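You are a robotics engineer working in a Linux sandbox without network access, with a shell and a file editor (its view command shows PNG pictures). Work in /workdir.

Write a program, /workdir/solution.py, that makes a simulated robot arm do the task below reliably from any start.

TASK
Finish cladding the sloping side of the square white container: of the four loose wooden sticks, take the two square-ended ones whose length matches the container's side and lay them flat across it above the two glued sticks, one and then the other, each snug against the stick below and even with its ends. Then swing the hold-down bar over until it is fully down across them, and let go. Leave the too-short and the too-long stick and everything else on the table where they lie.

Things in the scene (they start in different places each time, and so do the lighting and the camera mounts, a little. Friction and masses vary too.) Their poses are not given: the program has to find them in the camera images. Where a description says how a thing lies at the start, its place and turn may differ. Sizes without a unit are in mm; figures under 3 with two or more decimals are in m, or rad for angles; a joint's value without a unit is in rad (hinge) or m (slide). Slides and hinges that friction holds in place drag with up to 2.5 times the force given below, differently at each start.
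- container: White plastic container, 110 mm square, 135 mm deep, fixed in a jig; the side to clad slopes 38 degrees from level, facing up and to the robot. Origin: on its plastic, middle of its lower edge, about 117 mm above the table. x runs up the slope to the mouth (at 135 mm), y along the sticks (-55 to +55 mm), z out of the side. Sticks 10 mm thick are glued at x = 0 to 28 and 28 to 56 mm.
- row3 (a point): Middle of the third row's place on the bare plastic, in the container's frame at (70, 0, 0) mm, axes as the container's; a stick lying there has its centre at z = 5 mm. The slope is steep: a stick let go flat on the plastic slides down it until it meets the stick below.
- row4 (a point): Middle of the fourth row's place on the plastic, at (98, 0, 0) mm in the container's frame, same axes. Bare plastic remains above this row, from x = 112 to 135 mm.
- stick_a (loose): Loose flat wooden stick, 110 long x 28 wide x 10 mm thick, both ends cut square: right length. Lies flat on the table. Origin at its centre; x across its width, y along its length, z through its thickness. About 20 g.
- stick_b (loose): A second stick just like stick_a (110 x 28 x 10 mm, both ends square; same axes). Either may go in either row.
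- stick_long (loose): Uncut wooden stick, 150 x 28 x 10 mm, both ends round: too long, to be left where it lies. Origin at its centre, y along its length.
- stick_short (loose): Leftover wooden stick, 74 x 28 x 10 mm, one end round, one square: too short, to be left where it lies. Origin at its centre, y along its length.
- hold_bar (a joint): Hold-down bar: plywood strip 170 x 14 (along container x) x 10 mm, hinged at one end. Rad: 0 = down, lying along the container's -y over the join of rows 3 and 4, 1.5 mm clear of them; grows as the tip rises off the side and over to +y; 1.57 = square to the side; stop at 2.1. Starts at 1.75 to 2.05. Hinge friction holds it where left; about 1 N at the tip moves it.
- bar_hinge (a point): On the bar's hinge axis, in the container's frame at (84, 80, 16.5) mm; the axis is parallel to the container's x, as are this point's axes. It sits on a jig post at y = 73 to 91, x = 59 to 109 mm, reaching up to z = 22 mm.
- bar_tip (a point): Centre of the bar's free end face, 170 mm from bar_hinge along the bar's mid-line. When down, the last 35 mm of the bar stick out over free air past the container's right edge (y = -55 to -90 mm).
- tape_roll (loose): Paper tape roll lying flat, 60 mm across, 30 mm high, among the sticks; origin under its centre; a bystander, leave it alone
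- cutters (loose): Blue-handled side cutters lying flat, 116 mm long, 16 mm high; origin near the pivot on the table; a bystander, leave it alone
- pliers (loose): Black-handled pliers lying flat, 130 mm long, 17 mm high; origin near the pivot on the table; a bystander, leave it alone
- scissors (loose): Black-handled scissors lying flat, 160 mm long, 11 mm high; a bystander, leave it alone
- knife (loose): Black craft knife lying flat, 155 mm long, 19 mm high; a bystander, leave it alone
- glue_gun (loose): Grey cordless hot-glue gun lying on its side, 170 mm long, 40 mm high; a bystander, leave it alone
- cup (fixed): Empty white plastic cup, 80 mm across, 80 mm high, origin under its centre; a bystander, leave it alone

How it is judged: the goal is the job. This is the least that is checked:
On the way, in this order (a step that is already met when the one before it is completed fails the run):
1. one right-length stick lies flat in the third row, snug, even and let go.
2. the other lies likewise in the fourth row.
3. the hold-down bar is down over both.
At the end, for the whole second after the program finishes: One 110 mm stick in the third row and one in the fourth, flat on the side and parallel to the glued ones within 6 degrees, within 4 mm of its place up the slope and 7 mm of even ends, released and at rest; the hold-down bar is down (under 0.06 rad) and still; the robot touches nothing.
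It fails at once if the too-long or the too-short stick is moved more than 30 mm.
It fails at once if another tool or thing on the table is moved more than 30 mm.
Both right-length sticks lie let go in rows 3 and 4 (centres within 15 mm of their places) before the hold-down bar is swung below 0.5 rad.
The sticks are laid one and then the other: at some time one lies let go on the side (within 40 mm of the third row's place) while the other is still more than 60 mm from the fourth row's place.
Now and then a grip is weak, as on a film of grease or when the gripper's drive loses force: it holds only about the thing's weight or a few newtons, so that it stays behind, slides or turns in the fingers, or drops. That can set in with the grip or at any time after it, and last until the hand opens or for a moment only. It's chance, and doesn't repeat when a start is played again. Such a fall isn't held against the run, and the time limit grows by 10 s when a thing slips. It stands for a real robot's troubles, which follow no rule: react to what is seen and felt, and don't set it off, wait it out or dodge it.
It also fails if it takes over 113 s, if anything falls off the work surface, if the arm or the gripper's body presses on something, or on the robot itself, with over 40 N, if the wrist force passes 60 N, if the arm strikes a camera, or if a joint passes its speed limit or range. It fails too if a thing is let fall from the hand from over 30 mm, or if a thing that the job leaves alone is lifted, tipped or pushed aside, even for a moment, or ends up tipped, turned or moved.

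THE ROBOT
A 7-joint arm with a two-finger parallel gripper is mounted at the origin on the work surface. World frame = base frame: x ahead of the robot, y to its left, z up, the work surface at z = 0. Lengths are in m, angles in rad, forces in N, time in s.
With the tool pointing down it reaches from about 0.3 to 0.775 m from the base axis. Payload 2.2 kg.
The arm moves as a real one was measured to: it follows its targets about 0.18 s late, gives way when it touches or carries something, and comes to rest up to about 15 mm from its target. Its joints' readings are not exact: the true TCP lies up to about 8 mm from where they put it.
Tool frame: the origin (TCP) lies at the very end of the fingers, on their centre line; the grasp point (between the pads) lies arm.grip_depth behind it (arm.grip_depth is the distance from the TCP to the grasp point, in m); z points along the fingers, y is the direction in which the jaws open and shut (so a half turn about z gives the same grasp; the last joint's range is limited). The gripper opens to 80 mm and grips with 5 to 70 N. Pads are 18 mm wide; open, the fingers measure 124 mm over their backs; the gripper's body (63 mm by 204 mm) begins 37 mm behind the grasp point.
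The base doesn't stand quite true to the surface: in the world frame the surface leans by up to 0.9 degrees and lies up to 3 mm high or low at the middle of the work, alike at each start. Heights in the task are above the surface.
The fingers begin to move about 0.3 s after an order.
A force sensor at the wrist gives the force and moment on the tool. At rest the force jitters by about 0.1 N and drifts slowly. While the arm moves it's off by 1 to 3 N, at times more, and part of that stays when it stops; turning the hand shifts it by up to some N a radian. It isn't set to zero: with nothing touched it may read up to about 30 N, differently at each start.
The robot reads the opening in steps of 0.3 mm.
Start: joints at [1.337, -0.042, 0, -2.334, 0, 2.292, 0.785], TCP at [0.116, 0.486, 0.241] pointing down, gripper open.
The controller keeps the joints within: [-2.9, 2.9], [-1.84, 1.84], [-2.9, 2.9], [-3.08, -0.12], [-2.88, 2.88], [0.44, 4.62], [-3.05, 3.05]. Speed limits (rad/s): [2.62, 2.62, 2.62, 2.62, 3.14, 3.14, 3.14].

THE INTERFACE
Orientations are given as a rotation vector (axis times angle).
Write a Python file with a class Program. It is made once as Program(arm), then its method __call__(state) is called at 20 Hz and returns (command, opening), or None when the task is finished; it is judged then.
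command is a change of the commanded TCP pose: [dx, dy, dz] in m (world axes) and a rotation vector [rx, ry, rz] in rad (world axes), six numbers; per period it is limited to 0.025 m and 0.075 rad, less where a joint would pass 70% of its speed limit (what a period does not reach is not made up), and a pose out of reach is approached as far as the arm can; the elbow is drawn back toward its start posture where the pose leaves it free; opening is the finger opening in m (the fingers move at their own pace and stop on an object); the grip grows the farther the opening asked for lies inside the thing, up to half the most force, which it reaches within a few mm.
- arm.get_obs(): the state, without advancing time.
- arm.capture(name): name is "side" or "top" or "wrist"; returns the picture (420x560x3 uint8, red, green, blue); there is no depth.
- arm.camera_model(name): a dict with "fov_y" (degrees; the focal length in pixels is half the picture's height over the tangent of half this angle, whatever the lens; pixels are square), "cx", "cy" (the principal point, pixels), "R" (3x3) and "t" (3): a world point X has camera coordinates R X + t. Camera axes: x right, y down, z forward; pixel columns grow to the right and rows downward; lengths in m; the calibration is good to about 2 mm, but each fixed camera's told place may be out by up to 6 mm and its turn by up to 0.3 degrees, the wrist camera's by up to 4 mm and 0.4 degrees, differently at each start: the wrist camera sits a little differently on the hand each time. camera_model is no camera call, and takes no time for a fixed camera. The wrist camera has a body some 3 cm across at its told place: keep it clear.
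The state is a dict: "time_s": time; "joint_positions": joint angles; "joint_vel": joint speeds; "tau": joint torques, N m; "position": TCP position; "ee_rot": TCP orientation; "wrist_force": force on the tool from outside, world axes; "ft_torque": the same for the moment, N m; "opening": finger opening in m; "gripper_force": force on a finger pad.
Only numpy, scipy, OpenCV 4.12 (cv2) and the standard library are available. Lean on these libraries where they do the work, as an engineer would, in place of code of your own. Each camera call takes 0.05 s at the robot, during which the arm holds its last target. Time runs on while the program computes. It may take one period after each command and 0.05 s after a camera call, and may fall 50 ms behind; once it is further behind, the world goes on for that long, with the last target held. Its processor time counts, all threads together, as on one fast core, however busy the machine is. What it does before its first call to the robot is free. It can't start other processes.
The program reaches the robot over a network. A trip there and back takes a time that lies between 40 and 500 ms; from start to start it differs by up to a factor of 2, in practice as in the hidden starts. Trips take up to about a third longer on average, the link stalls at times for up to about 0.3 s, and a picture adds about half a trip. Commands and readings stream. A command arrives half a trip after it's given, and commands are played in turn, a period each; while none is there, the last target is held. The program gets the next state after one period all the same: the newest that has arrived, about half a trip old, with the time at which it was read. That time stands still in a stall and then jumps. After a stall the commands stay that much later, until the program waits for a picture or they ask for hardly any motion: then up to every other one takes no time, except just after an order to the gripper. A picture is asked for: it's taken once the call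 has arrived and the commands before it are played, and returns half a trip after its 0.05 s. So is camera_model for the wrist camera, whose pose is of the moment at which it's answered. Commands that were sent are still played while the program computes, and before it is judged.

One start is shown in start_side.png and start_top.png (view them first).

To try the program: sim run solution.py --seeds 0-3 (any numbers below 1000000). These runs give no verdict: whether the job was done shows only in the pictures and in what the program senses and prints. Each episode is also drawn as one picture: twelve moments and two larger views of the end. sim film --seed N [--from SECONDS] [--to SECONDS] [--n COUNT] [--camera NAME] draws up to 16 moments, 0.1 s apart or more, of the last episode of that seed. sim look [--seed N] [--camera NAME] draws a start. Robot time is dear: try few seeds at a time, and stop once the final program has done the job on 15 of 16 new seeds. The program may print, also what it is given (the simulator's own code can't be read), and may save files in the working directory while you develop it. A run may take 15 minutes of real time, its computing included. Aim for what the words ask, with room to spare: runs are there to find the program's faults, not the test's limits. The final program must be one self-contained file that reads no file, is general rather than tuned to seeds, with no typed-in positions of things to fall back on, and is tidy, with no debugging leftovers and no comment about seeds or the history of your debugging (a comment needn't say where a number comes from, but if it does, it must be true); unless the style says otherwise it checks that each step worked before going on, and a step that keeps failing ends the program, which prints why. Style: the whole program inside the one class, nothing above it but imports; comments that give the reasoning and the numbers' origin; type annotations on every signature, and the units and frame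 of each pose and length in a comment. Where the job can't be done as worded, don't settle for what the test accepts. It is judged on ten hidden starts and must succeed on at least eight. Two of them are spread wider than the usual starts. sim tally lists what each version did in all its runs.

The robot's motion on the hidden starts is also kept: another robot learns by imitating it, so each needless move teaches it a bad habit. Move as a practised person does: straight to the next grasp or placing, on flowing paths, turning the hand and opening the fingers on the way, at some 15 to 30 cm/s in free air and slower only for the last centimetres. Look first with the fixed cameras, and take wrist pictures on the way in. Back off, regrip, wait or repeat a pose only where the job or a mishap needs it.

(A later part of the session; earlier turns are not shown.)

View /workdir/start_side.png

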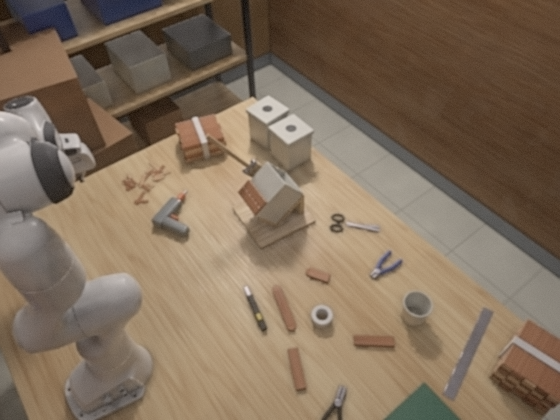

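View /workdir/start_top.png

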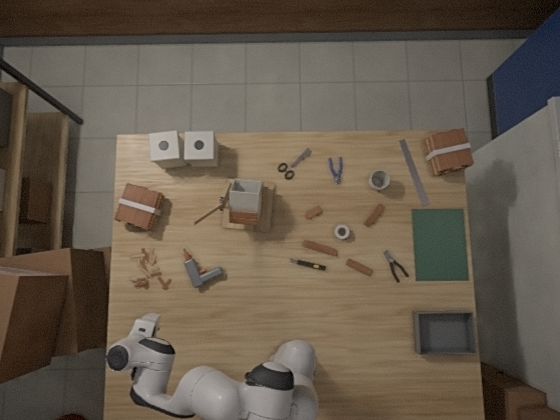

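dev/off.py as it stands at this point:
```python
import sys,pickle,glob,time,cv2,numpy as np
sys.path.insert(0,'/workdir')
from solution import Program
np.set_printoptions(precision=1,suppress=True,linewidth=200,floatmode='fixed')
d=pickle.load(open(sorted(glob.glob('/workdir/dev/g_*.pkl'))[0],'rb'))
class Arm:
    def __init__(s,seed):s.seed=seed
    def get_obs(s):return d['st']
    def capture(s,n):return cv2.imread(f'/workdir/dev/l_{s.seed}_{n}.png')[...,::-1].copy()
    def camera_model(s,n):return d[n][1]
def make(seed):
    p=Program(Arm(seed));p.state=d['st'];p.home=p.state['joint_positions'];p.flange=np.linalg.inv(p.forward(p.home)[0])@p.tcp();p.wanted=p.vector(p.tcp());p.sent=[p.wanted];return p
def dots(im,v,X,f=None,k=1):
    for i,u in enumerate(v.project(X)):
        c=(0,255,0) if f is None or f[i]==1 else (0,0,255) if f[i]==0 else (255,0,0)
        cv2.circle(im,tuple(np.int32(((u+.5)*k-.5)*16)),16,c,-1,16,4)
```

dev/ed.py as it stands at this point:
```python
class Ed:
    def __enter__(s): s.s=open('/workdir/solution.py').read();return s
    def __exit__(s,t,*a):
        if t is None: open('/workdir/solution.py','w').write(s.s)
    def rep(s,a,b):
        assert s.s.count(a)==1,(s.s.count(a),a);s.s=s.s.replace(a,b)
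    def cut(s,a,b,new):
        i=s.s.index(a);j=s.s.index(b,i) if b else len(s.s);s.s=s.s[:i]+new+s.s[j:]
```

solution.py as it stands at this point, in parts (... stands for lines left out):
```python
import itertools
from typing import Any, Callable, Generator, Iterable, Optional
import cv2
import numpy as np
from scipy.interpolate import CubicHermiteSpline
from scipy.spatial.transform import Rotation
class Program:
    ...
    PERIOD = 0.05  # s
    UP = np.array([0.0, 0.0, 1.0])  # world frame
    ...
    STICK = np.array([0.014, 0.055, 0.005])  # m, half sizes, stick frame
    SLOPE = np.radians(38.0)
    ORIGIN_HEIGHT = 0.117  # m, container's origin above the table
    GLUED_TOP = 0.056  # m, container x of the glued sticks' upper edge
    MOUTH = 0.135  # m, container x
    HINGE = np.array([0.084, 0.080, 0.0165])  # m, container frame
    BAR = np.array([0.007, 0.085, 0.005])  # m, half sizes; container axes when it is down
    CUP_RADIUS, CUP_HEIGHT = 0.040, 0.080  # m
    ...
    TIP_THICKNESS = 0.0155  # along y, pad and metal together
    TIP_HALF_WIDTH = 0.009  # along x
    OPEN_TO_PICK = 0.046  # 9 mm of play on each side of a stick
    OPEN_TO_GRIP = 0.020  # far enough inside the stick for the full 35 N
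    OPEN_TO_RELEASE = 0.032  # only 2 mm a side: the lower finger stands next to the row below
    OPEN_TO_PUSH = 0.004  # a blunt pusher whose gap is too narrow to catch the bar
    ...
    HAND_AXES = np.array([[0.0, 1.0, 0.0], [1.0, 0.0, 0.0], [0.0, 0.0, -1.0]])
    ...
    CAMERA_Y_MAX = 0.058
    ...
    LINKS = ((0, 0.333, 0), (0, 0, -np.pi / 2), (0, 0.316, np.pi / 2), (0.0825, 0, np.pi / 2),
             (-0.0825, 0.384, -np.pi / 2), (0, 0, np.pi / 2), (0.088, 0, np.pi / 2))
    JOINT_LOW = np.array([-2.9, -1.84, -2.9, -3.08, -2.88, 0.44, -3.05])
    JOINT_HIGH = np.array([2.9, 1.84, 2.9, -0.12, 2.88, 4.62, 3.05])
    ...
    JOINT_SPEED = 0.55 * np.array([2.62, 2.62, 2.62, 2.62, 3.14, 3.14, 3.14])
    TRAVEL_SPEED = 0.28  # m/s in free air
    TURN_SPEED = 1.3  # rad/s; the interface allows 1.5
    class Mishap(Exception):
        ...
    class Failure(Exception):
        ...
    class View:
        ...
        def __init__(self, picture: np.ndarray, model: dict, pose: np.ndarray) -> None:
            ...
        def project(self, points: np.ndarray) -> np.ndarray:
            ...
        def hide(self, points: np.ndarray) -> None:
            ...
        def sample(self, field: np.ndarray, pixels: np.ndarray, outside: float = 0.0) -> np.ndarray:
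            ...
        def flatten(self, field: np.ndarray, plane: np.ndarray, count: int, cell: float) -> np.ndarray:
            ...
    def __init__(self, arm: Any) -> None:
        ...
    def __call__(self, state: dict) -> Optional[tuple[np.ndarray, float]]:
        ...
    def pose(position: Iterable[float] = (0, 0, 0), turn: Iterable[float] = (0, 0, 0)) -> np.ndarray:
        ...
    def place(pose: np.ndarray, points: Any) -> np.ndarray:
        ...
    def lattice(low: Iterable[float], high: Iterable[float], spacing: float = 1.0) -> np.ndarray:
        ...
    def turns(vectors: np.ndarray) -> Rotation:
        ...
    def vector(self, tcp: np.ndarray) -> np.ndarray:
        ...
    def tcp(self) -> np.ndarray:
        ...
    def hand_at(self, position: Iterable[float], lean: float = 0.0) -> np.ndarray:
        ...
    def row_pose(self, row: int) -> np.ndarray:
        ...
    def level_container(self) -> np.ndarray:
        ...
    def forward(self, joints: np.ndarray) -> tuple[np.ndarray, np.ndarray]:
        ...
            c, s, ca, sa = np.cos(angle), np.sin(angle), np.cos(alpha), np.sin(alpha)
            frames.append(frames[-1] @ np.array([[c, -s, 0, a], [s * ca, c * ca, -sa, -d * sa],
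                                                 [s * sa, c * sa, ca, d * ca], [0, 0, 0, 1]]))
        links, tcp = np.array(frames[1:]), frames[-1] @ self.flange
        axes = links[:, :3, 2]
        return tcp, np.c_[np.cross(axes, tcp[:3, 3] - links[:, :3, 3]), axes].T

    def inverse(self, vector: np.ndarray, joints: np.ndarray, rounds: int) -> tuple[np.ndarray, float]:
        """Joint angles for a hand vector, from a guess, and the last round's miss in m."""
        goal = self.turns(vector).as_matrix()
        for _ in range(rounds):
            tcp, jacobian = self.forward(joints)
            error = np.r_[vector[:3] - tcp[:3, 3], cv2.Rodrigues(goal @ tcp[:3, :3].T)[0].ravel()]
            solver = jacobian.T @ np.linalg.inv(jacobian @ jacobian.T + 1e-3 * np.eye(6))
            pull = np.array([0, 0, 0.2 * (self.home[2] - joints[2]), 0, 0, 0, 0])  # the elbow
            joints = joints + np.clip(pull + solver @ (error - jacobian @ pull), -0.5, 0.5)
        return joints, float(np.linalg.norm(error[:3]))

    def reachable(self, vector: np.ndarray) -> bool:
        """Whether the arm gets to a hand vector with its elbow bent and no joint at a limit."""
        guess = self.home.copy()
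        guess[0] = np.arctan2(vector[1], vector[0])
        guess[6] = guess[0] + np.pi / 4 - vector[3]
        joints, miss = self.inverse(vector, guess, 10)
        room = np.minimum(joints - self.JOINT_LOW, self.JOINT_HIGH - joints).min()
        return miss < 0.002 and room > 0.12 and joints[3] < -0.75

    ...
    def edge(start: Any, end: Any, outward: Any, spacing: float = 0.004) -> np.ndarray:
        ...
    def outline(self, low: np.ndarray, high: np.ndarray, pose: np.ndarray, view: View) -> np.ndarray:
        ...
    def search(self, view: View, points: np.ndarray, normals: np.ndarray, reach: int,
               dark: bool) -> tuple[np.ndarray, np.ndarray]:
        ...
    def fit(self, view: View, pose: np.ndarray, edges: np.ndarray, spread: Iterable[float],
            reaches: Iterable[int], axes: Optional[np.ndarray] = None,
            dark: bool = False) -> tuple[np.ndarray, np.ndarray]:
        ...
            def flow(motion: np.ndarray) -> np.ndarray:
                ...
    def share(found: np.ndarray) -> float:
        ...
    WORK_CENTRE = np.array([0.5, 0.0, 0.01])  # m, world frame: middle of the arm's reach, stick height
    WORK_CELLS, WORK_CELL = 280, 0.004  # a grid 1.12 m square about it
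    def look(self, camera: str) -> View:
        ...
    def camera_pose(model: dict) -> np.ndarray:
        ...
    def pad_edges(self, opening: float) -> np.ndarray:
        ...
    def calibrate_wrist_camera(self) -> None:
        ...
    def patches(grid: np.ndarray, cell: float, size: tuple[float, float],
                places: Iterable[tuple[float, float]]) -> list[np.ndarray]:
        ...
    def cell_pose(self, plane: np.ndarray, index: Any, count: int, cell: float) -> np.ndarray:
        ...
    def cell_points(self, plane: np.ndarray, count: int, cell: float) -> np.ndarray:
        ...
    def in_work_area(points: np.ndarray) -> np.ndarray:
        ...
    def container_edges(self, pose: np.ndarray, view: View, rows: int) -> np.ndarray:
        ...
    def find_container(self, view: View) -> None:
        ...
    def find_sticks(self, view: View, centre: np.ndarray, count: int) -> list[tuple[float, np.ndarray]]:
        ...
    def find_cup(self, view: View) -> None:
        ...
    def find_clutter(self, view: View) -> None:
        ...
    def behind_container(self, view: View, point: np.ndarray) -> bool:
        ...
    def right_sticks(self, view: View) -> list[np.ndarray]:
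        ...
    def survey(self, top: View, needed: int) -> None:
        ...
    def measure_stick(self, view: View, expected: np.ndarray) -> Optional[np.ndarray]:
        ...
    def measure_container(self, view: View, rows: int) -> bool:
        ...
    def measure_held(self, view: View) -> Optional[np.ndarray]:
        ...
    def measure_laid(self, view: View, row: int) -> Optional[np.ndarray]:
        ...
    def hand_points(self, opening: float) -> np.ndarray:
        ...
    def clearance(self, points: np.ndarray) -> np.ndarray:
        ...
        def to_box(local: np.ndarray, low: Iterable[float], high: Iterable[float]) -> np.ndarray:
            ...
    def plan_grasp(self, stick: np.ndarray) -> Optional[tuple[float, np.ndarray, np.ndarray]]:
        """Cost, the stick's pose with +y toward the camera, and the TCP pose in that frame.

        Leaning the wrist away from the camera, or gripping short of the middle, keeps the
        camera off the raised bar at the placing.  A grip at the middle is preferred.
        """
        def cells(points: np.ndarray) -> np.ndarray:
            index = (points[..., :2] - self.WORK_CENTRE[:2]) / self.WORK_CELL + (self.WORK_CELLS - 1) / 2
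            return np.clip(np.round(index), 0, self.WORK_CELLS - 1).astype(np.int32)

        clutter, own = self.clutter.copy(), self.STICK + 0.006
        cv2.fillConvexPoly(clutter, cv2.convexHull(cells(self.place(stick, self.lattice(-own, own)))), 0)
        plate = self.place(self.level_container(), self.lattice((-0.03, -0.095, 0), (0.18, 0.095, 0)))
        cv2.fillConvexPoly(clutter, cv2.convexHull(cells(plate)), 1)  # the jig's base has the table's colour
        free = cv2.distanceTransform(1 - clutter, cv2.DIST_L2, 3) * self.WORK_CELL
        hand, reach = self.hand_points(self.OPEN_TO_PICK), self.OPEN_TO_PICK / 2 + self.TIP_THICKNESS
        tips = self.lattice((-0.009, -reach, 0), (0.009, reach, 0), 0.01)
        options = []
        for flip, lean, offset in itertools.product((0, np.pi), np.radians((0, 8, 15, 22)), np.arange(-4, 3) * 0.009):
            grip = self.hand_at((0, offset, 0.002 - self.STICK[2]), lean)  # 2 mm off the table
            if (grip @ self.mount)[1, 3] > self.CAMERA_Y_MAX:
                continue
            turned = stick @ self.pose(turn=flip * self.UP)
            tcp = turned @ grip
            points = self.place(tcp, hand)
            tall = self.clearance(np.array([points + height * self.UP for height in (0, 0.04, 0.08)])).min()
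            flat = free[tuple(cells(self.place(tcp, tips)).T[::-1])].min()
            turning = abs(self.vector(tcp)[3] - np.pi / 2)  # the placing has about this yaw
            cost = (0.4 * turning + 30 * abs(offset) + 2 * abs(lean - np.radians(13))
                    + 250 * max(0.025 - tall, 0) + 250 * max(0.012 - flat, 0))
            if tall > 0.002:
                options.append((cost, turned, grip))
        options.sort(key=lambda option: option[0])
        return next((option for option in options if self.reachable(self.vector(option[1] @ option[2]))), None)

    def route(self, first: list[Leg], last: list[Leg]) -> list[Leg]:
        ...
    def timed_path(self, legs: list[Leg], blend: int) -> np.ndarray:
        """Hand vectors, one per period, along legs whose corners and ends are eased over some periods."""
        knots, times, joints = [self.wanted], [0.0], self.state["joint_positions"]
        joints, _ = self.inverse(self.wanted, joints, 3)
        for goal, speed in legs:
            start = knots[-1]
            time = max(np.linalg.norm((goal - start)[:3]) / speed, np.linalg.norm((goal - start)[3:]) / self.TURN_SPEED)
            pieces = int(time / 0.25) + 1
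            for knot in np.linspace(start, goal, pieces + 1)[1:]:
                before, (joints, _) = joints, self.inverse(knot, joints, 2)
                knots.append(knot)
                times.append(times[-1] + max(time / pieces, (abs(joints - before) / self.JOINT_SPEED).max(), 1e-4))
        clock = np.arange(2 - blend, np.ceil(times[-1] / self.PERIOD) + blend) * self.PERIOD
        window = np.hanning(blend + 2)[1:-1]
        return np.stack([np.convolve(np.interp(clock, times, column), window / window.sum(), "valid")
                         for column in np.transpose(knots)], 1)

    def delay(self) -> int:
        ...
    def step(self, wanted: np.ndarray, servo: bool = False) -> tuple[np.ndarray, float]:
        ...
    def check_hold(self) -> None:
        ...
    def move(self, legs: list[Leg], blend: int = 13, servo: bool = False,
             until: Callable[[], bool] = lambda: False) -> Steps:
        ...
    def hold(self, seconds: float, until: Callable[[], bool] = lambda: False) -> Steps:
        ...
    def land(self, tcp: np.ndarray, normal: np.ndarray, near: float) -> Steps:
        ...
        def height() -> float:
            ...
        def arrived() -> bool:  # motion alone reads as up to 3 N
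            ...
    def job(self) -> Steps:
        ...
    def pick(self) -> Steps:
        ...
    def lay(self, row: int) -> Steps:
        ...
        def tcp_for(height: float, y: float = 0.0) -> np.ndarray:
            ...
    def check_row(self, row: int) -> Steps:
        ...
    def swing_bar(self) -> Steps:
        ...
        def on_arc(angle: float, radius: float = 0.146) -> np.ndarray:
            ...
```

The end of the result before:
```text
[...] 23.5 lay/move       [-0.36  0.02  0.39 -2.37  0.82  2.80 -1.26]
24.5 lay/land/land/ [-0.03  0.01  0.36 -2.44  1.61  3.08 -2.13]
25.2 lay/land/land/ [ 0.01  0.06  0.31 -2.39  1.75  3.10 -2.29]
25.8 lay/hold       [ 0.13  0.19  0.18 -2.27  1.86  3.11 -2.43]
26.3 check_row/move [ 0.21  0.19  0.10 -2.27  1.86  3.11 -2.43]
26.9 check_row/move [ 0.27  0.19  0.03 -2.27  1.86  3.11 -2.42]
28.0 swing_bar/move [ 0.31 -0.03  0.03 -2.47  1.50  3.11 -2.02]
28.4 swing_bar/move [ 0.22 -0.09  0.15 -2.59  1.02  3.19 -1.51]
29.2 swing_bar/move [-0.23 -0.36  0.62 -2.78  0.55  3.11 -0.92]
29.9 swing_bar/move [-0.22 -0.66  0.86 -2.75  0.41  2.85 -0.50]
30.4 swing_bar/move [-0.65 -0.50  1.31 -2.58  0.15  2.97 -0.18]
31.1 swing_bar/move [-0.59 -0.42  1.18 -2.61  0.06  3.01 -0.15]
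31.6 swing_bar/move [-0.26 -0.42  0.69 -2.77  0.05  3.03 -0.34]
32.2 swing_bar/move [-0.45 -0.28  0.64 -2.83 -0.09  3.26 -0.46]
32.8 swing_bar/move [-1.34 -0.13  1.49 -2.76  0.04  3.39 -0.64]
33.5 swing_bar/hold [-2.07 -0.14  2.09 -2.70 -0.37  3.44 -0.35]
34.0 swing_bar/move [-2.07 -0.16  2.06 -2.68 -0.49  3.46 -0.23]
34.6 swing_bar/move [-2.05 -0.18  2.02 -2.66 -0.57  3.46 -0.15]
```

```bash
cd /workdir/dev; cat > t_sing.py <<'E'
from off import *
import itertools
p=make(0);p.calibrate_wrist_camera();np.set_printoptions(precision=2)
LIM=np.array([2.62,2.62,2.62,2.62,3.14,3.14,3.14])
def follow(q,P):
    Q=[q]
    for v,goal in zip(P,p.turns(P).as_matrix()):
        for it in range(2):
            T,J=p.forward(q);e=np.r_[v[:3]-T[:3,3],cv2.Rodrigues(goal@T[:3,:3].T)[0].ravel()];S=J.T@np.linalg.inv(J@J.T+1e-5*np.eye(6))
            pull=.045*(p.home-q)*np.eye(7)[2]*(it==0);q=q+pull+S@(e-J@pull)
        Q.append(q)
    return np.array(Q)
def line(vs,sp=.22):
    return np.vstack([np.linspace(a,b,int(max(np.linalg.norm((b-a)[:3])/sp,np.linalg.norm((b-a)[3:])/1.2)/.05)+2)[1:] for a,b in zip(vs,vs[1:])])
def stat(Q): return [(abs(np.diff(Q,axis=0))/.05/LIM).max(),abs(Q[:,2]).max(),np.minimum(Q-p.JOINT_LOW,p.JOINT_HIGH-Q).min(),abs(np.diff(Q,axis=0)).sum(),abs(Q[:,4]).max()]
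cases=list(itertools.product((.36,.43,.5,.59),(.08,.2,.32),(-.3,0,.3)))
for lean,off in((0,-.027),(8,-.012),(15,0),(22,0)):
  A=[];B={}
  for x,y,w in cases:
    C=p.pose((x,y,.117),(0,0,w))@p.pose(turn=(0,-p.SLOPE,0));L=np.radians(lean)
    v0=p.vector(p.pose((.52,-.2,.1),(0,0,.3))@p.hand_at((0,0,0),L));g=p.home.copy();g[0]=-.35;g[6]=-1.3;q,_=p.inverse(v0,g,30)
    on=lambda z:p.vector(C@p.hand_at((.12,off,z),L))
    P=np.vstack([line([v0,on(.09),on(.055)]),[on(.055)]*10,line([on(.055),on(.003)],.06),[on(.003)]*20,line([on(.003),on(.07)],.15),[on(.07)]*8])
    Q=follow(q,P);A.append(stat(Q))
    if lean==15:
      for tau,l2 in((0,0),(10,0),(20,0),(38,0),(15,10),(15,-10)):
        def arc(a,r=.146):
            e=p.place(p.pose(p.HINGE,(-a,0,0)),(0,-r,.005));return p.vector(C@p.pose(e+(0,.009,0),(0,np.radians(38-tau),0))@p.hand_at((0,0,0),np.radians(l2)))
        vs=[on(.07),arc(1.2,.19)]+[arc(a,.205) for a in(1.35,1.75,2.2)]+[arc(a) for a in np.linspace(2.22,0,12)]
        B.setdefault((tau,l2),[]).append(stat(follow(Q[-1],np.vstack([line(vs),[vs[-1]]*15]))))
  A=np.array(A);print('lean',lean,'mean',A.mean(0),'max',A.max(0),'minroom',np.sort(A[:,2])[:4])
  for k,b in B.items():b=np.array(b);print('   sweep',k,b.mean(0),b.max(0),np.sort(b[:,2])[:4])
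E
OMP_NUM_THREADS=1 python3 t_sing.py
```

```text
lean 0 mean [0.77 0.60 0.45 8.75 1.14] max [ 3.79  2.35  0.76 17.83  2.34] minroom [-0.07  0.03  0.04  0.15]
lean 8 mean [0.82 0.67 0.46 9.18 1.19] max [ 2.31  2.24  0.81 15.55  2.50] minroom [-0.04  0.03  0.09  0.15]
lean 15 mean [0.87 0.60 0.49 9.15 1.35] max [ 4.32  2.35  0.85 14.79  2.44] minroom [0.06 0.15 0.18 0.20]
   sweep (0, 0) [2.71 0.52 0.49 9.66 1.05] [11.76  2.05  1.09 28.53  1.83] [-1.06  0.06  0.13  0.15]
   sweep (10, 0) [2.15 0.58 0.49 9.31 1.05] [ 8.70  1.98  1.06 13.26  1.83] [-1.07  0.06  0.11  0.14]
   sweep (20, 0) [1.67 0.69 0.50 9.75 1.08] [ 5.82  2.04  1.01 13.92  1.83] [0.06 0.08 0.09 0.15]
   sweep (38, 0) [ 2.34  1.22  0.38 12.63  1.28] [14.86  2.46  0.99 20.66  1.83] [-0.11 -0.09 -0.08  0.03]
   sweep (15, 10) [1.58 0.53 0.52 8.99 1.05] [ 7.41  2.03  1.02 13.32  1.83] [0.06 0.09 0.13 0.15]
   sweep (15, -10) [29.28  3.19 -3.57 44.70  3.49] [ 976.68   88.22    1.04 1244.96   87.86] [-146.72    0.06    0.10    0.11]
lean 22 mean [0.73 0.58 0.54 8.25 1.63] max [ 3.66  2.09  0.90 14.31  2.50] minroom [0.17 0.18 0.19 0.22]
```

```bash
cd /workdir/dev; cat > t_sing2.py <<'E'
exec(open('t_sing.py').read().split('cases=')[0])
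cases=list(itertools.product((.37,.43,.5,.58),(.1,.2,.32),(-.28,0,.25)))
for x,y,w in cases:
  t='%.2f %.2f %5.2f'%(x,y,w)
  for lean,off in((0,-.027),(15,0),(25,0),(35,0)):
    C=p.pose((x,y,.117),(0,0,w))@p.pose(turn=(0,-p.SLOPE,0));L=np.radians(lean)
    v0=p.vector(p.pose((.52,-.2,.1),(0,0,.3))@p.hand_at((0,0,0),L));g=p.home.copy();g[0]=-.35;g[6]=-1.3;q,_=p.inverse(v0,g,30)
    on=lambda z:p.vector(C@p.hand_at((.12,off,z),L))
    P=np.vstack([line([v0,on(.09),on(.055)]),[on(.055)]*10,line([on(.055),on(.003)],.06),[on(.003)]*20,line([on(.003),on(.07)],.15),[on(.07)]*8])
    Q=follow(q,P);s=stat(Q);t+=' | v%.1f q3 %.1f rm%.2f tr%4.1f q2 %4.1f q5 %4.1f q6 %.1f'%(*s[:4],*Q[-25,[1,4,5]])
  print(t)
E
OMP_NUM_THREADS=1 python3 t_sing2.py
```

```text
0.37 0.10 -0.28 | v0.7 q3 1.3 rm0.08 tr10.0 q2 -0.4 q5 -0.5 q6 3.4 | v1.5 q3 0.5 rm0.11 tr11.8 q2 -0.0 q5  0.1 q6 3.6 | v0.7 q3 0.4 rm0.24 tr 9.7 q2 -0.1 q5  2.4 q6 3.0 | v0.5 q3 0.3 rm0.23 tr 8.5 q2 -0.1 q5  2.2 q6 2.8
0.37 0.10  0.00 | v0.4 q3 0.8 rm0.08 tr 8.1 q2 -0.0 q5  0.6 q6 3.5 | v0.7 q3 0.3 rm0.24 tr 9.7 q2 -0.0 q5  2.3 q6 3.1 | v0.4 q3 0.3 rm0.24 tr 8.0 q2 -0.1 q5  2.0 q6 2.8 | v0.4 q3 0.3 rm0.24 tr 7.4 q2 -0.1 q5  1.8 q6 2.6
0.37 0.10  0.25 | v1.7 q3 1.2 rm0.14 tr14.1 q2 -0.1 q5 -0.0 q6 3.5 | v0.4 q3 0.3 rm0.24 tr 7.9 q2 -0.1 q5  1.9 q6 2.9 | v0.3 q3 0.2 rm0.26 tr 7.1 q2 -0.1 q5  1.7 q6 2.7 | v0.3 q3 0.2 rm0.30 tr 6.6 q2 -0.1 q5  1.6 q6 2.4
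0.37 0.20 -0.28 | v0.5 q3 0.8 rm0.22 tr11.2 q2 -0.1 q5 -1.5 q6 2.8 | v0.9 q3 1.8 rm0.18 tr12.4 q2 -0.2 q5  0.0 q6 3.5 | v0.9 q3 1.2 rm-0.48 tr14.2 q2  0.0 q5  3.2 q6 3.1 | v0.6 q3 0.5 rm0.20 tr 9.6 q2 -0.0 q5  2.6 q6 2.9
0.37 0.20  0.00 | v0.7 q3 1.5 rm0.17 tr 9.8 q2 -0.4 q5 -0.4 q6 3.4 | v8.4 q3 0.9 rm-0.99 tr15.2 q2  0.1 q5  3.4 q6 3.2 | v0.5 q3 0.4 rm0.32 tr 9.1 q2  0.0 q5  2.3 q6 3.0 | v0.4 q3 0.4 rm0.34 tr 8.2 q2 -0.0 q5  2.1 q6 2.8
0.37 0.20  0.25 | v1.3 q3 1.9 rm0.20 tr13.2 q2 -0.2 q5 -0.1 q6 3.4 | v0.6 q3 0.4 rm0.33 tr 9.0 q2  0.0 q5  2.1 q6 3.1 | v0.3 q3 0.4 rm0.35 tr 7.8 q2  0.0 q5  1.9 q6 2.8 | v0.3 q3 0.3 rm0.36 tr 7.3 q2  0.0 q5  1.8 q6 2.6
0.37 0.32 -0.28 | v0.4 q3 0.6 rm0.35 tr 9.1 q2  0.0 q5 -1.3 q6 2.6 | v0.5 q3 1.8 rm0.29 tr11.7 q2 -0.5 q5 -0.3 q6 3.3 | v3.5 q3 1.8 rm0.39 tr13.2 q2 -1.0 q5  2.1 q6 2.7 | v1.0 q3 1.0 rm-0.51 tr13.1 q2  0.1 q5  3.3 q6 3.0
0.37 0.32  0.00 | v0.6 q3 1.1 rm0.31 tr11.4 q2  0.1 q5 -1.5 q6 2.8 | v1.1 q3 2.1 rm0.35 tr14.1 q2 -0.3 q5 -0.5 q6 3.5 | v4.4 q3 2.1 rm-0.01 tr17.1 q2 -0.8 q5  2.1 q6 2.6 | v0.5 q3 0.5 rm0.31 tr 9.1 q2  0.1 q5  2.4 q6 2.9
0.37 0.32  0.25 | v0.9 q3 1.9 rm0.30 tr11.0 q2 -0.4 q5 -0.5 q6 3.3 | v2.4 q3 0.6 rm0.30 tr12.3 q2  0.2 q5  2.4 q6 3.2 | v0.4 q3 0.4 rm0.45 tr 8.6 q2  0.2 q5  2.1 q6 3.0 | v0.3 q3 0.4 rm0.47 tr 7.9 q2  0.2 q5  2.0 q6 2.8
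0.43 0.10 -0.28 | v0.7 q3 0.7 rm0.30 tr11.0 q2  0.0 q5 -1.7 q6 3.0 | v1.8 q3 0.5 rm0.28 tr11.8 q2  0.1 q5 -0.1 q6 3.5 | v0.8 q3 0.3 rm0.33 tr 8.5 q2  0.1 q5  2.3 q6 3.0 | v0.5 q3 0.3 rm0.42 tr 7.6 q2  0.0 q5  2.1 q6 2.8
0.43 0.10  0.00 | v1.3 q3 2.0 rm0.24 tr12.6 q2 -0.2 q5 -0.4 q6 3.4 | v0.5 q3 0.3 rm0.41 tr 8.1 q2  0.1 q5  2.1 q6 3.1 | v0.4 q3 0.3 rm0.42 tr 7.0 q2  0.1 q5  1.9 q6 2.8 | v0.4 q3 0.3 rm0.43 tr 6.6 q2  0.1 q5  1.7 q6 2.6
0.43 0.10  0.25 | v1.1 q3 0.2 rm0.19 tr10.3 q2  0.1 q5  2.1 q6 3.2 | v0.3 q3 0.3 rm0.42 tr 6.9 q2  0.1 q5  1.7 q6 2.9 | v0.3 q3 0.3 rm0.44 tr 6.3 q2  0.1 q5  1.6 q6 2.7 | v0.3 q3 0.2 rm0.48 tr 5.9 q2  0.1 q5  1.5 q6 2.4
0.43 0.20 -0.28 | v0.5 q3 0.4 rm0.40 tr 8.6 q2  0.1 q5 -1.5 q6 2.8 | v1.1 q3 2.0 rm0.32 tr13.2 q2 -0.3 q5 -0.5 q6 3.5 | v5.3 q3 1.4 rm-1.10 tr17.6 q2  0.2 q5  3.5 q6 3.1 | v0.7 q3 0.4 rm0.30 tr 8.6 q2  0.1 q5  2.4 q6 2.9
0.43 0.20  0.00 | v1.1 q3 1.8 rm0.35 tr11.6 q2 -0.4 q5 -0.8 q6 3.3 | v1.6 q3 0.3 rm0.21 tr11.1 q2  0.2 q5  2.4 q6 3.2 | v0.4 q3 0.4 rm0.48 tr 8.0 q2  0.1 q5  2.1 q6 3.0 | v0.3 q3 0.3 rm0.49 tr 7.3 q2  0.1 q5  2.0 q6 2.8
0.43 0.20  0.25 | v2.7 q3 2.3 rm0.35 tr14.9 q2 -0.3 q5 -0.7 q6 3.4 | v0.4 q3 0.3 rm0.47 tr 7.6 q2  0.2 q5  1.9 q6 3.1 | v0.3 q3 0.3 rm0.50 tr 6.8 q2  0.1 q5  1.7 q6 2.8 | v0.3 q3 0.3 rm0.53 tr 6.5 q2  0.1 q5  1.7 q6 2.6
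0.43 0.32 -0.28 | v0.4 q3 0.4 rm0.46 tr 8.2 q2  0.2 q5 -1.2 q6 2.6 | v0.9 q3 1.0 rm0.41 tr13.1 q2  0.2 q5 -1.6 q6 2.9 | v1.4 q3 0.4 rm0.49 tr10.9 q2  0.3 q5  0.7 q6 3.6 | v1.6 q3 0.4 rm-0.41 tr11.3 q2  0.3 q5  3.0 q6 3.0
0.43 0.32  0.00 | v0.5 q3 0.4 rm0.44 tr 8.5 q2  0.2 q5 -1.4 q6 2.8 | v1.7 q3 2.4 rm0.45 tr14.8 q2 -0.4 q5 -0.9 q6 3.4 | v1.2 q3 0.4 rm0.39 tr 9.3 q2  0.3 q5  2.4 q6 3.1 | v0.4 q3 0.4 rm0.50 tr 8.3 q2  0.3 q5  2.2 q6 2.9
0.43 0.32  0.25 | v0.6 q3 0.6 rm0.43 tr 9.5 q2  0.3 q5 -1.5 q6 3.0 | v0.6 q3 0.5 rm0.52 tr11.3 q2  0.3 q5  1.9 q6 3.2 | v0.3 q3 0.4 rm0.57 tr 7.5 q2  0.3 q5  1.9 q6 3.0 | v0.3 q3 0.4 rm0.60 tr 7.1 q2  0.3 q5  1.8 q6 2.8
0.50 0.10 -0.28 | v0.7 q3 0.1 rm0.52 tr 7.5 q2  0.2 q5 -1.5 q6 3.0 | v2.7 q3 0.8 rm0.46 tr 9.5 q2  0.2 q5  0.3 q6 3.4 | v0.7 q3 0.3 rm0.55 tr 7.5 q2  0.2 q5  2.1 q6 3.0 | v0.5 q3 0.3 rm0.60 tr 6.8 q2  0.2 q5  2.0 q6 2.8
0.50 0.10  0.00 | v1.0 q3 0.4 rm0.47 tr 9.6 q2  0.3 q5 -1.6 q6 3.1 | v0.4 q3 0.3 rm0.58 tr 6.8 q2  0.2 q5  1.7 q6 3.1 | v0.3 q3 0.3 rm0.62 tr 6.1 q2  0.2 q5  1.7 q6 2.8 | v0.3 q3 0.3 rm0.64 tr 5.9 q2  0.2 q5  1.6 q6 2.6
0.50 0.10  0.25 | v0.5 q3 0.3 rm0.54 tr 7.6 q2  0.3 q5  1.5 q6 3.2 | v0.3 q3 0.3 rm0.61 tr 5.9 q2  0.2 q5  1.5 q6 2.9 | v0.2 q3 0.3 rm0.65 tr 5.4 q2  0.2 q5  1.5 q6 2.7 | v0.2 q3 0.3 rm0.70 tr 5.2 q2  0.3 q5  1.4 q6 2.4
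0.50 0.20 -0.28 | v0.5 q3 0.1 rm0.55 tr 7.4 q2  0.2 q5 -1.4 q6 2.8 | v1.6 q3 0.2 rm0.49 tr10.6 q2  0.3 q5 -1.8 q6 3.1 | v2.0 q3 0.4 rm0.39 tr 8.9 q2  0.3 q5  2.4 q6 3.1 | v0.7 q3 0.3 rm0.48 tr 7.8 q2  0.3 q5  2.2 q6 2.9
0.50 0.20  0.00 | v0.6 q3 0.2 rm0.52 tr 7.6 q2  0.3 q5 -1.4 q6 3.0 | v0.6 q3 0.4 rm0.59 tr 9.6 q2  0.3 q5  1.8 q6 3.2 | v0.3 q3 0.3 rm0.64 tr 6.9 q2  0.3 q5  1.8 q6 3.0 | v0.3 q3 0.3 rm0.67 tr 6.5 q2  0.3 q5  1.8 q6 2.8
0.50 0.20  0.25 | v1.1 q3 0.2 rm0.53 tr 9.2 q2  0.3 q5 -1.3 q6 3.2 | v0.2 q3 0.3 rm0.63 tr 6.3 q2  0.3 q5  1.5 q6 3.0 | v0.2 q3 0.3 rm0.68 tr 5.9 q2  0.3 q5  1.6 q6 2.8 | v0.2 q3 0.3 rm0.72 tr 5.7 q2  0.3 q5  1.5 q6 2.6
0.50 0.32 -0.28 | v0.4 q3 0.1 rm0.58 tr 7.4 q2  0.3 q5 -1.2 q6 2.7 | v0.8 q3 0.2 rm0.55 tr10.1 q2  0.4 q5 -1.4 q6 3.0 | v1.5 q3 0.7 rm0.62 tr11.7 q2  0.4 q5  0.4 q6 3.5 | v0.9 q3 0.4 rm0.31 tr 9.0 q2  0.4 q5  2.5 q6 3.1
0.50 0.32  0.00 | v0.4 q3 0.1 rm0.56 tr 7.3 q2  0.4 q5 -1.2 q6 2.9 | v0.9 q3 0.6 rm0.61 tr10.1 q2  0.4 q5 -0.3 q6 3.3 | v0.5 q3 0.4 rm0.66 tr 8.1 q2  0.4 q5  1.9 q6 3.1 | v0.3 q3 0.4 rm0.70 tr 7.3 q2  0.4 q5  1.9 q6 2.9
0.50 0.32  0.25 | v0.5 q3 0.2 rm0.57 tr 7.6 q2  0.4 q5 -1.1 q6 3.1 | v0.3 q3 0.3 rm0.65 tr 6.7 q2  0.4 q5  0.9 q6 3.3 | v0.2 q3 0.4 rm0.70 tr 6.4 q2  0.4 q5  1.5 q6 3.0 | v0.2 q3 0.3 rm0.75 tr 6.2 q2  0.4 q5  1.6 q6 2.7
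0.58 0.10 -0.28 | v0.6 q3 0.2 rm0.69 tr 6.7 q2  0.4 q5 -1.2 q6 3.0 | v0.9 q3 0.2 rm0.70 tr 6.5 q2  0.4 q5  0.2 q6 3.3 | v0.5 q3 0.3 rm0.77 tr 6.5 q2  0.4 q5  1.7 q6 3.1 | v0.4 q3 0.3 rm0.79 tr 6.1 q2  0.4 q5  1.8 q6 2.8
0.58 0.10  0.00 | v0.6 q3 0.2 rm0.69 tr 5.5 q2  0.4 q5 -0.6 q6 3.2 | v0.2 q3 0.3 rm0.77 tr 5.3 q2  0.4 q5  1.3 q6 3.1 | v0.3 q3 0.3 rm0.82 tr 5.2 q2  0.4 q5  1.5 q6 2.8 | v0.2 q3 0.3 rm0.85 tr 5.1 q2  0.4 q5  1.5 q6 2.6
0.58 0.10  0.25 | v0.2 q3 0.3 rm0.72 tr 3.5 q2  0.4 q5  0.5 q6 3.2 | v0.2 q3 0.3 rm0.81 tr 4.8 q2  0.4 q5  1.2 q6 2.9 | v0.2 q3 0.3 rm0.88 tr 4.6 q2  0.4 q5  1.3 q6 2.7 | v0.2 q3 0.3 rm0.85 tr 4.4 q2  0.4 q5  1.3 q6 2.4
0.58 0.20 -0.28 | v0.5 q3 0.1 rm0.69 tr 6.6 q2  0.4 q5 -1.1 q6 2.8 | v0.7 q3 0.6 rm0.70 tr 8.8 q2  0.5 q5 -0.3 q6 3.3 | v0.4 q3 0.7 rm0.76 tr 7.7 q2  0.6 q5  1.1 q6 3.4 | v0.5 q3 0.3 rm0.76 tr 7.0 q2  0.4 q5  1.9 q6 3.0
0.58 0.20  0.00 | v0.4 q3 0.2 rm0.69 tr 6.6 q2  0.4 q5 -0.9 q6 3.1 | v0.3 q3 0.3 rm0.75 tr 5.5 q2  0.5 q5  0.7 q6 3.2 | v0.2 q3 0.3 rm0.81 tr 5.8 q2  0.5 q5  1.5 q6 3.0 | v0.2 q3 0.3 rm0.86 tr 5.6 q2  0.5 q5  1.6 q6 2.7
0.58 0.20  0.25 | v0.4 q3 0.2 rm0.71 tr 4.6 q2  0.5 q5 -0.1 q6 3.2 | v0.2 q3 0.3 rm0.80 tr 4.9 q2  0.5 q5  1.1 q6 3.0 | v0.2 q3 0.3 rm0.86 tr 5.0 q2  0.5 q5  1.3 q6 2.8 | v0.2 q3 0.3 rm0.91 tr 4.9 q2  0.5 q5  1.4 q6 2.6
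0.58 0.32 -0.28 | v0.4 q3 0.1 rm0.70 tr 6.7 q2  0.5 q5 -1.0 q6 2.7 | v0.5 q3 0.5 rm0.72 tr 9.3 q2  0.5 q5 -0.7 q6 3.1 | v0.6 q3 0.4 rm0.76 tr 8.5 q2  0.5 q5  0.5 q6 3.3 | v0.7 q3 0.4 rm0.80 tr 8.1 q2  0.6 q5  2.0 q6 3.1
0.58 0.32  0.00 | v0.3 q3 0.2 rm0.70 tr 6.6 q2  0.5 q5 -0.9 q6 2.9 | v0.4 q3 0.3 rm0.75 tr 7.2 q2  0.6 q5  0.1 q6 3.2 | v0.2 q3 0.3 rm0.81 tr 6.5 q2  0.6 q5  1.2 q6 3.2 | v0.2 q3 0.3 rm0.86 tr 6.3 q2  0.6 q5  1.6 q6 2.9
0.58 0.32  0.25 | v0.3 q3 0.2 rm0.71 tr 6.1 q2  0.6 q5 -0.5 q6 3.1 | v0.2 q3 0.3 rm0.79 tr 5.4 q2  0.6 q5  0.7 q6 3.1 | v0.2 q3 0.3 rm0.85 tr 5.4 q2  0.6 q5  1.2 q6 2.9 | v0.2 q3 0.3 rm0.92 tr 5.4 q2  0.6 q5  1.4 q6 2.7
```

```bash
cd /workdir; python3 - <<'E'
import sys;sys.path.insert(0,'dev')
from ed import Ed
with Ed() as e:
    e.cut("    def inverse(","    def reachable",'''    def inverse(self, vector: np.ndarray, joints: np.ndarray, rounds: int,
                seconds: float = 0.2) -> tuple[np.ndarray, float]:
        """Joint angles for a hand vector, from a guess, and the last round's miss in m.

        Like the controller it draws joint 3 home; in logged runs that takes about 1 s.
        """
        goal, share = self.turns(vector).as_matrix(), min(seconds, 0.5)
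        for _ in range(rounds):
            tcp, jacobian = self.forward(joints)
            error = np.r_[vector[:3] - tcp[:3, 3], cv2.Rodrigues(goal @ tcp[:3, :3].T)[0].ravel()]
            solver = jacobian.T @ np.linalg.inv(jacobian @ jacobian.T + 1e-4 * np.eye(6))
            pull = np.array([0, 0, share * (self.home[2] - joints[2]), 0, 0, 0, 0])
            joints = joints + np.clip(pull + solver @ (error - jacobian @ pull), -0.5, 0.5)
        return joints, float(np.linalg.norm(error[:3]))

''')
    e.rep("pieces = int(time / 0.25) + 1","pieces = int(time / 0.12) + 1")
    e.rep("self.inverse(knot, joints, 2)","self.inverse(knot, joints, 2, time / pieces / 2)")
    e.rep("self.inverse(self.wanted, joints, 3)","self.inverse(self.wanted, joints, 3, 0.05)")
    e.rep("np.radians((0, 8, 15, 22))","np.radians((0, 7, 14, 21, 28))")
    e.rep('''            cost = (0.4 * turning + 30 * abs(offset) + 2 * abs(lean - np.radians(13))
''','''            # On the slope the fingers point nearly along the forearm, where the joints race,
            # unless the lean takes them some 14 degrees out of the arm's plane.
            placing = self.container @ self.pose((0.1, offset, 0)) @ self.hand_at((0, 0, 0), lean)
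            out_of_plane = np.cross(placing[:3, 3], placing[:3, 2])[2] / np.linalg.norm(placing[:2, 3])
            cost = (0.4 * turning + 25 * abs(offset) + 2 * abs(lean - 0.2) + 20 * max(0.24 - abs(out_of_plane), 0)
''')
    e.rep("grip = self.hand_at((0, offset, 0.002 - self.STICK[2]), lean)  # 2 mm off the table","height = 0.001 + 0.005 * np.sin(lean)  # the rounded fingertips just clear the table\n            grip = self.hand_at((0, offset, height - self.STICK[2]), lean)")
    e.rep('''            turning = abs(''','''            body = points[(points[:, 2] < 0.036) & (hand[:, 2] < -0.04)]  # low enough for the tape roll
            flat = free[tuple(cells(body).T[::-1])].min(initial=flat)
            turning = abs(''')
E
cd dev; cat > t_sing3.py <<'E'
exec(open('t_sing.py').read().split('cases=')[0])
cases=list(itertools.product((.37,.43,.5,.58),(.1,.2,.32),(-.28,0,.25)))
p.clutter=np.zeros((280,280),np.uint8);p.cup=np.array([2.,2]);B={}
def go(q,legs,b):
    p.state=dict(p.state,joint_positions=q);P=p.timed_path(legs,b);p.wanted=P[-1];return follow(q,np.vstack([P,[P[-1]]*8]))
for x,y,w in cases:
    C=p.container=p.pose((x,y,.117),(0,0,w))@p.pose(turn=(0,-p.SLOPE,0));c,S,G=p.plan_grasp(p.pose((.52,-.2,.005),(0,0,.3)));L=np.arcsin(G[1,2]);off=G[1,3]
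    v0=p.vector(S@p.pose((0,0,.07))@G);g=p.home.copy();g[0]=-.35;g[6]=-1.3;q,_=p.inverse(v0,g,30);p.wanted=v0
    on=lambda z:p.vector(C@p.hand_at((.12,off,z),L))
    Q=go(q,p.route([],[(on(.07),.28),(on(.055),.18)]),13);Q=np.vstack([Q,go(Q[-1],[(on(.003),.07)],7)]);Q=np.vstack([Q,follow(Q[-1],np.array([on(.003)]*10))]);Q=np.vstack([Q,go(Q[-1],[(on(.07),.15)],9)])
    t='%.2f %.2f %5.2f lean %2d off %3d'%(x,y,w,round(np.degrees(L)),off*1e3)+' | v%.1f q3 %.1f rm%.2f tr%4.1f'%tuple(stat(Q)[:4])
    for tau,l2 in((0,0),(10,0),(20,0)):
        def arc(a,r=.146):
            e=p.place(p.pose(p.HINGE,(-a,0,0)),(0,-r,.005));return p.vector(C@p.pose(e+(0,.009,0),(0,np.radians(38-tau),0))@p.hand_at((0,0,0),np.radians(l2)))
        p.wanted=on(.07);a=arc(1.35,.205);m=(a+on(.07))/2;m[:3]=p.place(C,(.09,0,.15))
        vs=[(m,.28)]+[(arc(a,.205),.28) for a in(1.35,1.75,2.2)]+[(arc(a),.18) for a in np.linspace(2.22,0,12)]
        R=go(Q[-1],vs,9);t+=' | v%.1f q3 %.1f rm%.2f tr%4.1f T%.1f'%(*stat(R)[:4],len(R)*.05)
    print(t)
E
OMP_NUM_THREADS=1 python3 t_sing3.py
```

```text
0.37 0.10 -0.28 lean  0 off -26 | v0.6 q3 1.3 rm0.11 tr 9.7 | v0.5 q3 0.5 rm0.12 tr 8.3 T4.5 | v0.5 q3 0.5 rm0.12 tr 8.3 T4.4 | v0.5 q3 0.5 rm0.10 tr 8.5 T4.4
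0.37 0.10  0.00 lean 28 off   0 | v0.5 q3 0.3 rm0.29 tr 7.3 | v0.6 q3 0.8 rm0.16 tr10.4 T4.6 | v0.6 q3 0.9 rm0.12 tr10.7 T4.5 | v0.6 q3 1.0 rm0.08 tr11.1 T4.5
0.37 0.10  0.25 lean 14 off  -9 | v0.4 q3 0.3 rm0.29 tr 7.6 | v0.5 q3 0.7 rm0.17 tr 9.5 T4.5 | v0.5 q3 0.8 rm0.14 tr 9.7 T4.5 | v0.6 q3 0.8 rm0.09 tr10.0 T4.4
0.37 0.20 -0.28 lean  7 off -18 | v0.6 q3 1.5 rm0.19 tr10.1 | v0.5 q3 0.8 rm0.21 tr 8.3 T4.5 | v0.5 q3 0.8 rm0.21 tr 8.2 T4.4 | v0.5 q3 0.8 rm0.20 tr 8.4 T4.4
0.37 0.20  0.00 lean 28 off -18 | v0.4 q3 0.4 rm0.37 tr 8.4 | v0.7 q3 0.7 rm0.22 tr12.0 T4.9 | v0.7 q3 1.0 rm0.19 tr12.8 T4.8 | v0.8 q3 1.2 rm0.17 tr13.8 T4.8
0.37 0.20  0.25 lean 21 off   0 | v0.3 q3 0.4 rm0.39 tr 7.9 | v0.6 q3 0.7 rm0.25 tr10.4 T4.7 | v0.6 q3 0.8 rm0.22 tr10.7 T4.6 | v0.6 q3 1.0 rm0.18 tr11.2 T4.5
0.37 0.32 -0.28 lean 14 off  -9 | v0.6 q3 1.7 rm0.30 tr11.3 | v0.6 q3 1.2 rm0.41 tr 9.5 T4.5 | v0.6 q3 1.2 rm0.41 tr 9.3 T4.5 | v0.6 q3 1.2 rm0.41 tr 9.4 T4.5
0.37 0.32  0.00 lean  7 off -18 | v0.6 q3 1.8 rm0.31 tr11.6 | v0.5 q3 1.1 rm0.43 tr 9.2 T4.6 | v0.5 q3 1.1 rm0.42 tr 9.1 T4.5 | v0.6 q3 1.1 rm0.41 tr 9.2 T4.5
0.37 0.32  0.25 lean 28 off   0 | v0.3 q3 0.5 rm0.49 tr 8.1 | v0.7 q3 0.5 rm0.42 tr11.0 T4.9 | v0.7 q3 0.7 rm0.38 tr11.8 T4.9 | v0.6 q3 1.1 rm0.35 tr14.1 T4.8
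0.43 0.10 -0.28 lean  0 off -26 | v0.6 q3 0.3 rm0.38 tr 9.2 | v0.5 q3 0.2 rm0.33 tr 8.4 T4.5 | v0.5 q3 0.2 rm0.31 tr 8.1 T4.4 | v0.5 q3 0.2 rm0.29 tr 7.9 T4.4
0.43 0.10  0.00 lean 21 off   0 | v0.5 q3 0.3 rm0.47 tr 7.0 | v0.6 q3 0.6 rm0.31 tr10.1 T4.7 | v0.6 q3 0.8 rm0.27 tr10.5 T4.6 | v0.6 q3 1.0 rm0.23 tr11.1 T4.5
0.43 0.10  0.25 lean 14 off  -9 | v0.4 q3 0.3 rm0.46 tr 6.6 | v0.6 q3 0.6 rm0.33 tr 8.9 T4.5 | v0.6 q3 0.7 rm0.29 tr 9.0 T4.5 | v0.6 q3 0.8 rm0.24 tr 9.2 T4.4
0.43 0.20 -0.28 lean  7 off -18 | v0.6 q3 0.8 rm0.38 tr11.6 | v0.5 q3 0.2 rm0.42 tr 8.3 T4.5 | v0.5 q3 0.2 rm0.41 tr 7.9 T4.4 | v0.5 q3 0.2 rm0.40 tr 7.7 T4.4
0.43 0.20  0.00 lean 28 off   0 | v0.4 q3 0.4 rm0.52 tr 7.5 | v0.7 q3 0.6 rm0.38 tr11.0 T4.9 | v0.7 q3 0.8 rm0.35 tr11.8 T4.8 | v0.6 q3 1.1 rm0.31 tr13.9 T4.8
0.43 0.20  0.25 lean 21 off   0 | v0.3 q3 0.4 rm0.53 tr 6.9 | v0.6 q3 0.5 rm0.41 tr 9.5 T4.7 | v0.6 q3 0.7 rm0.37 tr 9.9 T4.5 | v0.6 q3 0.9 rm0.32 tr10.6 T4.5
0.43 0.32 -0.28 lean 14 off  -9 | v0.6 q3 0.2 rm0.42 tr10.7 | v0.6 q3 0.1 rm0.61 tr 8.3 T4.5 | v0.6 q3 0.1 rm0.61 tr 7.8 T4.4 | v0.6 q3 0.2 rm0.61 tr 7.4 T4.3
0.43 0.32  0.00 lean  0 off -26 | v0.6 q3 0.2 rm0.46 tr 8.3 | v0.6 q3 0.1 rm0.64 tr 7.5 T4.4 | v0.6 q3 0.1 rm0.62 tr 7.1 T4.4 | v0.5 q3 0.2 rm0.61 tr 6.8 T4.2
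0.43 0.32  0.25 lean 28 off   0 | v0.3 q3 0.4 rm0.61 tr 7.2 | v0.6 q3 0.3 rm0.56 tr 9.7 T4.8 | v0.6 q3 0.4 rm0.52 tr10.2 T4.8 | v0.6 q3 0.7 rm0.47 tr11.5 T4.8
0.50 0.10 -0.28 lean 28 off   0 | v0.5 q3 0.3 rm0.57 tr 7.2 | v0.7 q3 0.4 rm0.47 tr10.7 T4.9 | v0.7 q3 0.6 rm0.44 tr11.5 T4.9 | v0.6 q3 0.9 rm0.40 tr13.4 T4.9
0.50 0.10  0.00 lean 21 off   0 | v0.4 q3 0.3 rm0.64 tr 6.1 | v0.6 q3 0.4 rm0.50 tr 9.0 T4.7 | v0.6 q3 0.5 rm0.46 tr 9.4 T4.6 | v0.6 q3 0.7 rm0.41 tr10.4 T4.5
0.50 0.10  0.25 lean 14 off  -9 | v0.3 q3 0.3 rm0.65 tr 5.7 | v0.6 q3 0.4 rm0.53 tr 7.9 T4.5 | v0.6 q3 0.5 rm0.48 tr 8.1 T4.5 | v0.6 q3 0.6 rm0.42 tr 8.6 T4.4
0.50 0.20 -0.28 lean  7 off -18 | v0.6 q3 0.2 rm0.53 tr 8.9 | v0.6 q3 0.1 rm0.61 tr 7.9 T4.5 | v0.6 q3 0.1 rm0.60 tr 7.5 T4.4 | v0.5 q3 0.1 rm0.59 tr 7.1 T4.3
0.50 0.20  0.00 lean 28 off   0 | v0.3 q3 0.4 rm0.68 tr 6.6 | v0.6 q3 0.3 rm0.57 tr 9.6 T4.8 | v0.6 q3 0.4 rm0.53 tr10.1 T4.8 | v0.6 q3 0.6 rm0.48 tr11.3 T4.8
0.50 0.20  0.25 lean 21 off   0 | v0.2 q3 0.4 rm0.69 tr 5.9 | v0.6 q3 0.3 rm0.60 tr 8.3 T4.6 | v0.6 q3 0.4 rm0.55 tr 8.7 T4.5 | v0.6 q3 0.6 rm0.49 tr 9.5 T4.5
0.50 0.32 -0.28 lean 14 off  -9 | v0.6 q3 0.6 rm0.57 tr11.3 | v0.6 q3 0.1 rm0.79 tr 8.8 T4.5 | v0.6 q3 0.1 rm0.78 tr 8.0 T4.4 | v0.5 q3 0.1 rm0.78 tr 7.4 T4.2
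0.50 0.32  0.00 lean  0 off -26 | v0.6 q3 0.2 rm0.59 tr 7.7 | v0.6 q3 0.2 rm0.82 tr 7.6 T4.4 | v0.5 q3 0.2 rm0.80 tr 7.1 T4.3 | v0.5 q3 0.2 rm0.77 tr 6.6 T4.2
0.50 0.32  0.25 lean 28 off   0 | v0.2 q3 0.4 rm0.75 tr 6.2 | v0.6 q3 0.1 rm0.76 tr 8.8 T4.7 | v0.6 q3 0.1 rm0.71 tr 9.1 T4.7 | v0.6 q3 0.2 rm0.65 tr 9.7 T4.7
0.58 0.10 -0.28 lean 28 off   0 | v0.5 q3 0.3 rm0.81 tr 6.4 | v0.6 q3 0.1 rm0.72 tr 9.6 T4.9 | v0.6 q3 0.1 rm0.67 tr 9.8 T4.9 | v0.7 q3 0.2 rm0.62 tr10.4 T4.9
0.58 0.10  0.00 lean 21 off   0 | v0.3 q3 0.3 rm0.83 tr 5.1 | v0.6 q3 0.1 rm0.76 tr 8.1 T4.5 | v0.6 q3 0.2 rm0.70 tr 8.3 T4.5 | v0.6 q3 0.3 rm0.64 tr 9.0 T4.5
0.58 0.10  0.25 lean 14 off  -9 | v0.2 q3 0.3 rm0.84 tr 4.7 | v0.6 q3 0.1 rm0.78 tr 7.2 T4.5 | v0.6 q3 0.2 rm0.73 tr 7.3 T4.4 | v0.6 q3 0.3 rm0.64 tr 7.8 T4.4
0.58 0.20 -0.28 lean  0 off -26 | v0.6 q3 0.4 rm0.72 tr 7.3 | v0.6 q3 0.2 rm0.89 tr 7.7 T4.4 | v0.5 q3 0.2 rm0.87 tr 7.1 T4.2 | v0.4 q3 0.2 rm0.85 tr 6.5 T4.2
0.58 0.20  0.00 lean 28 off   0 | v0.2 q3 0.4 rm0.85 tr 5.6 | v0.6 q3 0.1 rm0.82 tr 8.8 T4.7 | v0.6 q3 0.1 rm0.77 tr 9.0 T4.7 | v0.6 q3 0.1 rm0.71 tr 9.5 T4.7
0.58 0.20  0.25 lean 21 off   0 | v0.2 q3 0.3 rm0.86 tr 4.9 | v0.6 q3 0.1 rm0.86 tr 7.6 T4.5 | v0.6 q3 0.1 rm0.80 tr 7.8 T4.5 | v0.6 q3 0.2 rm0.72 tr 8.3 T4.5
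0.58 0.32 -0.28 lean  7 off -18 | v0.5 q3 0.4 rm0.72 tr 8.4 | v7.5 q3 0.2 rm-0.49 tr20.8 T4.6 | v0.5 q3 0.2 rm0.58 tr 8.7 T4.5 | v0.5 q3 0.1 rm0.89 tr 7.2 T4.3
0.58 0.32  0.00 lean  0 off -26 | v0.4 q3 0.3 rm0.73 tr 7.1 | v0.5 q3 0.2 rm0.90 tr 7.9 T4.3 | v0.4 q3 0.2 rm1.03 tr 7.1 T4.2 | v0.4 q3 0.2 rm0.99 tr 6.4 T4.2
0.58 0.32  0.25 lean 28 off   0 | v0.2 q3 0.3 rm0.90 tr 5.2 | v0.6 q3 0.2 rm1.02 tr 8.3 T4.5 | v0.6 q3 0.2 rm0.96 tr 8.4 T4.5 | v0.6 q3 0.2 rm0.89 tr 8.7 T4.5
```

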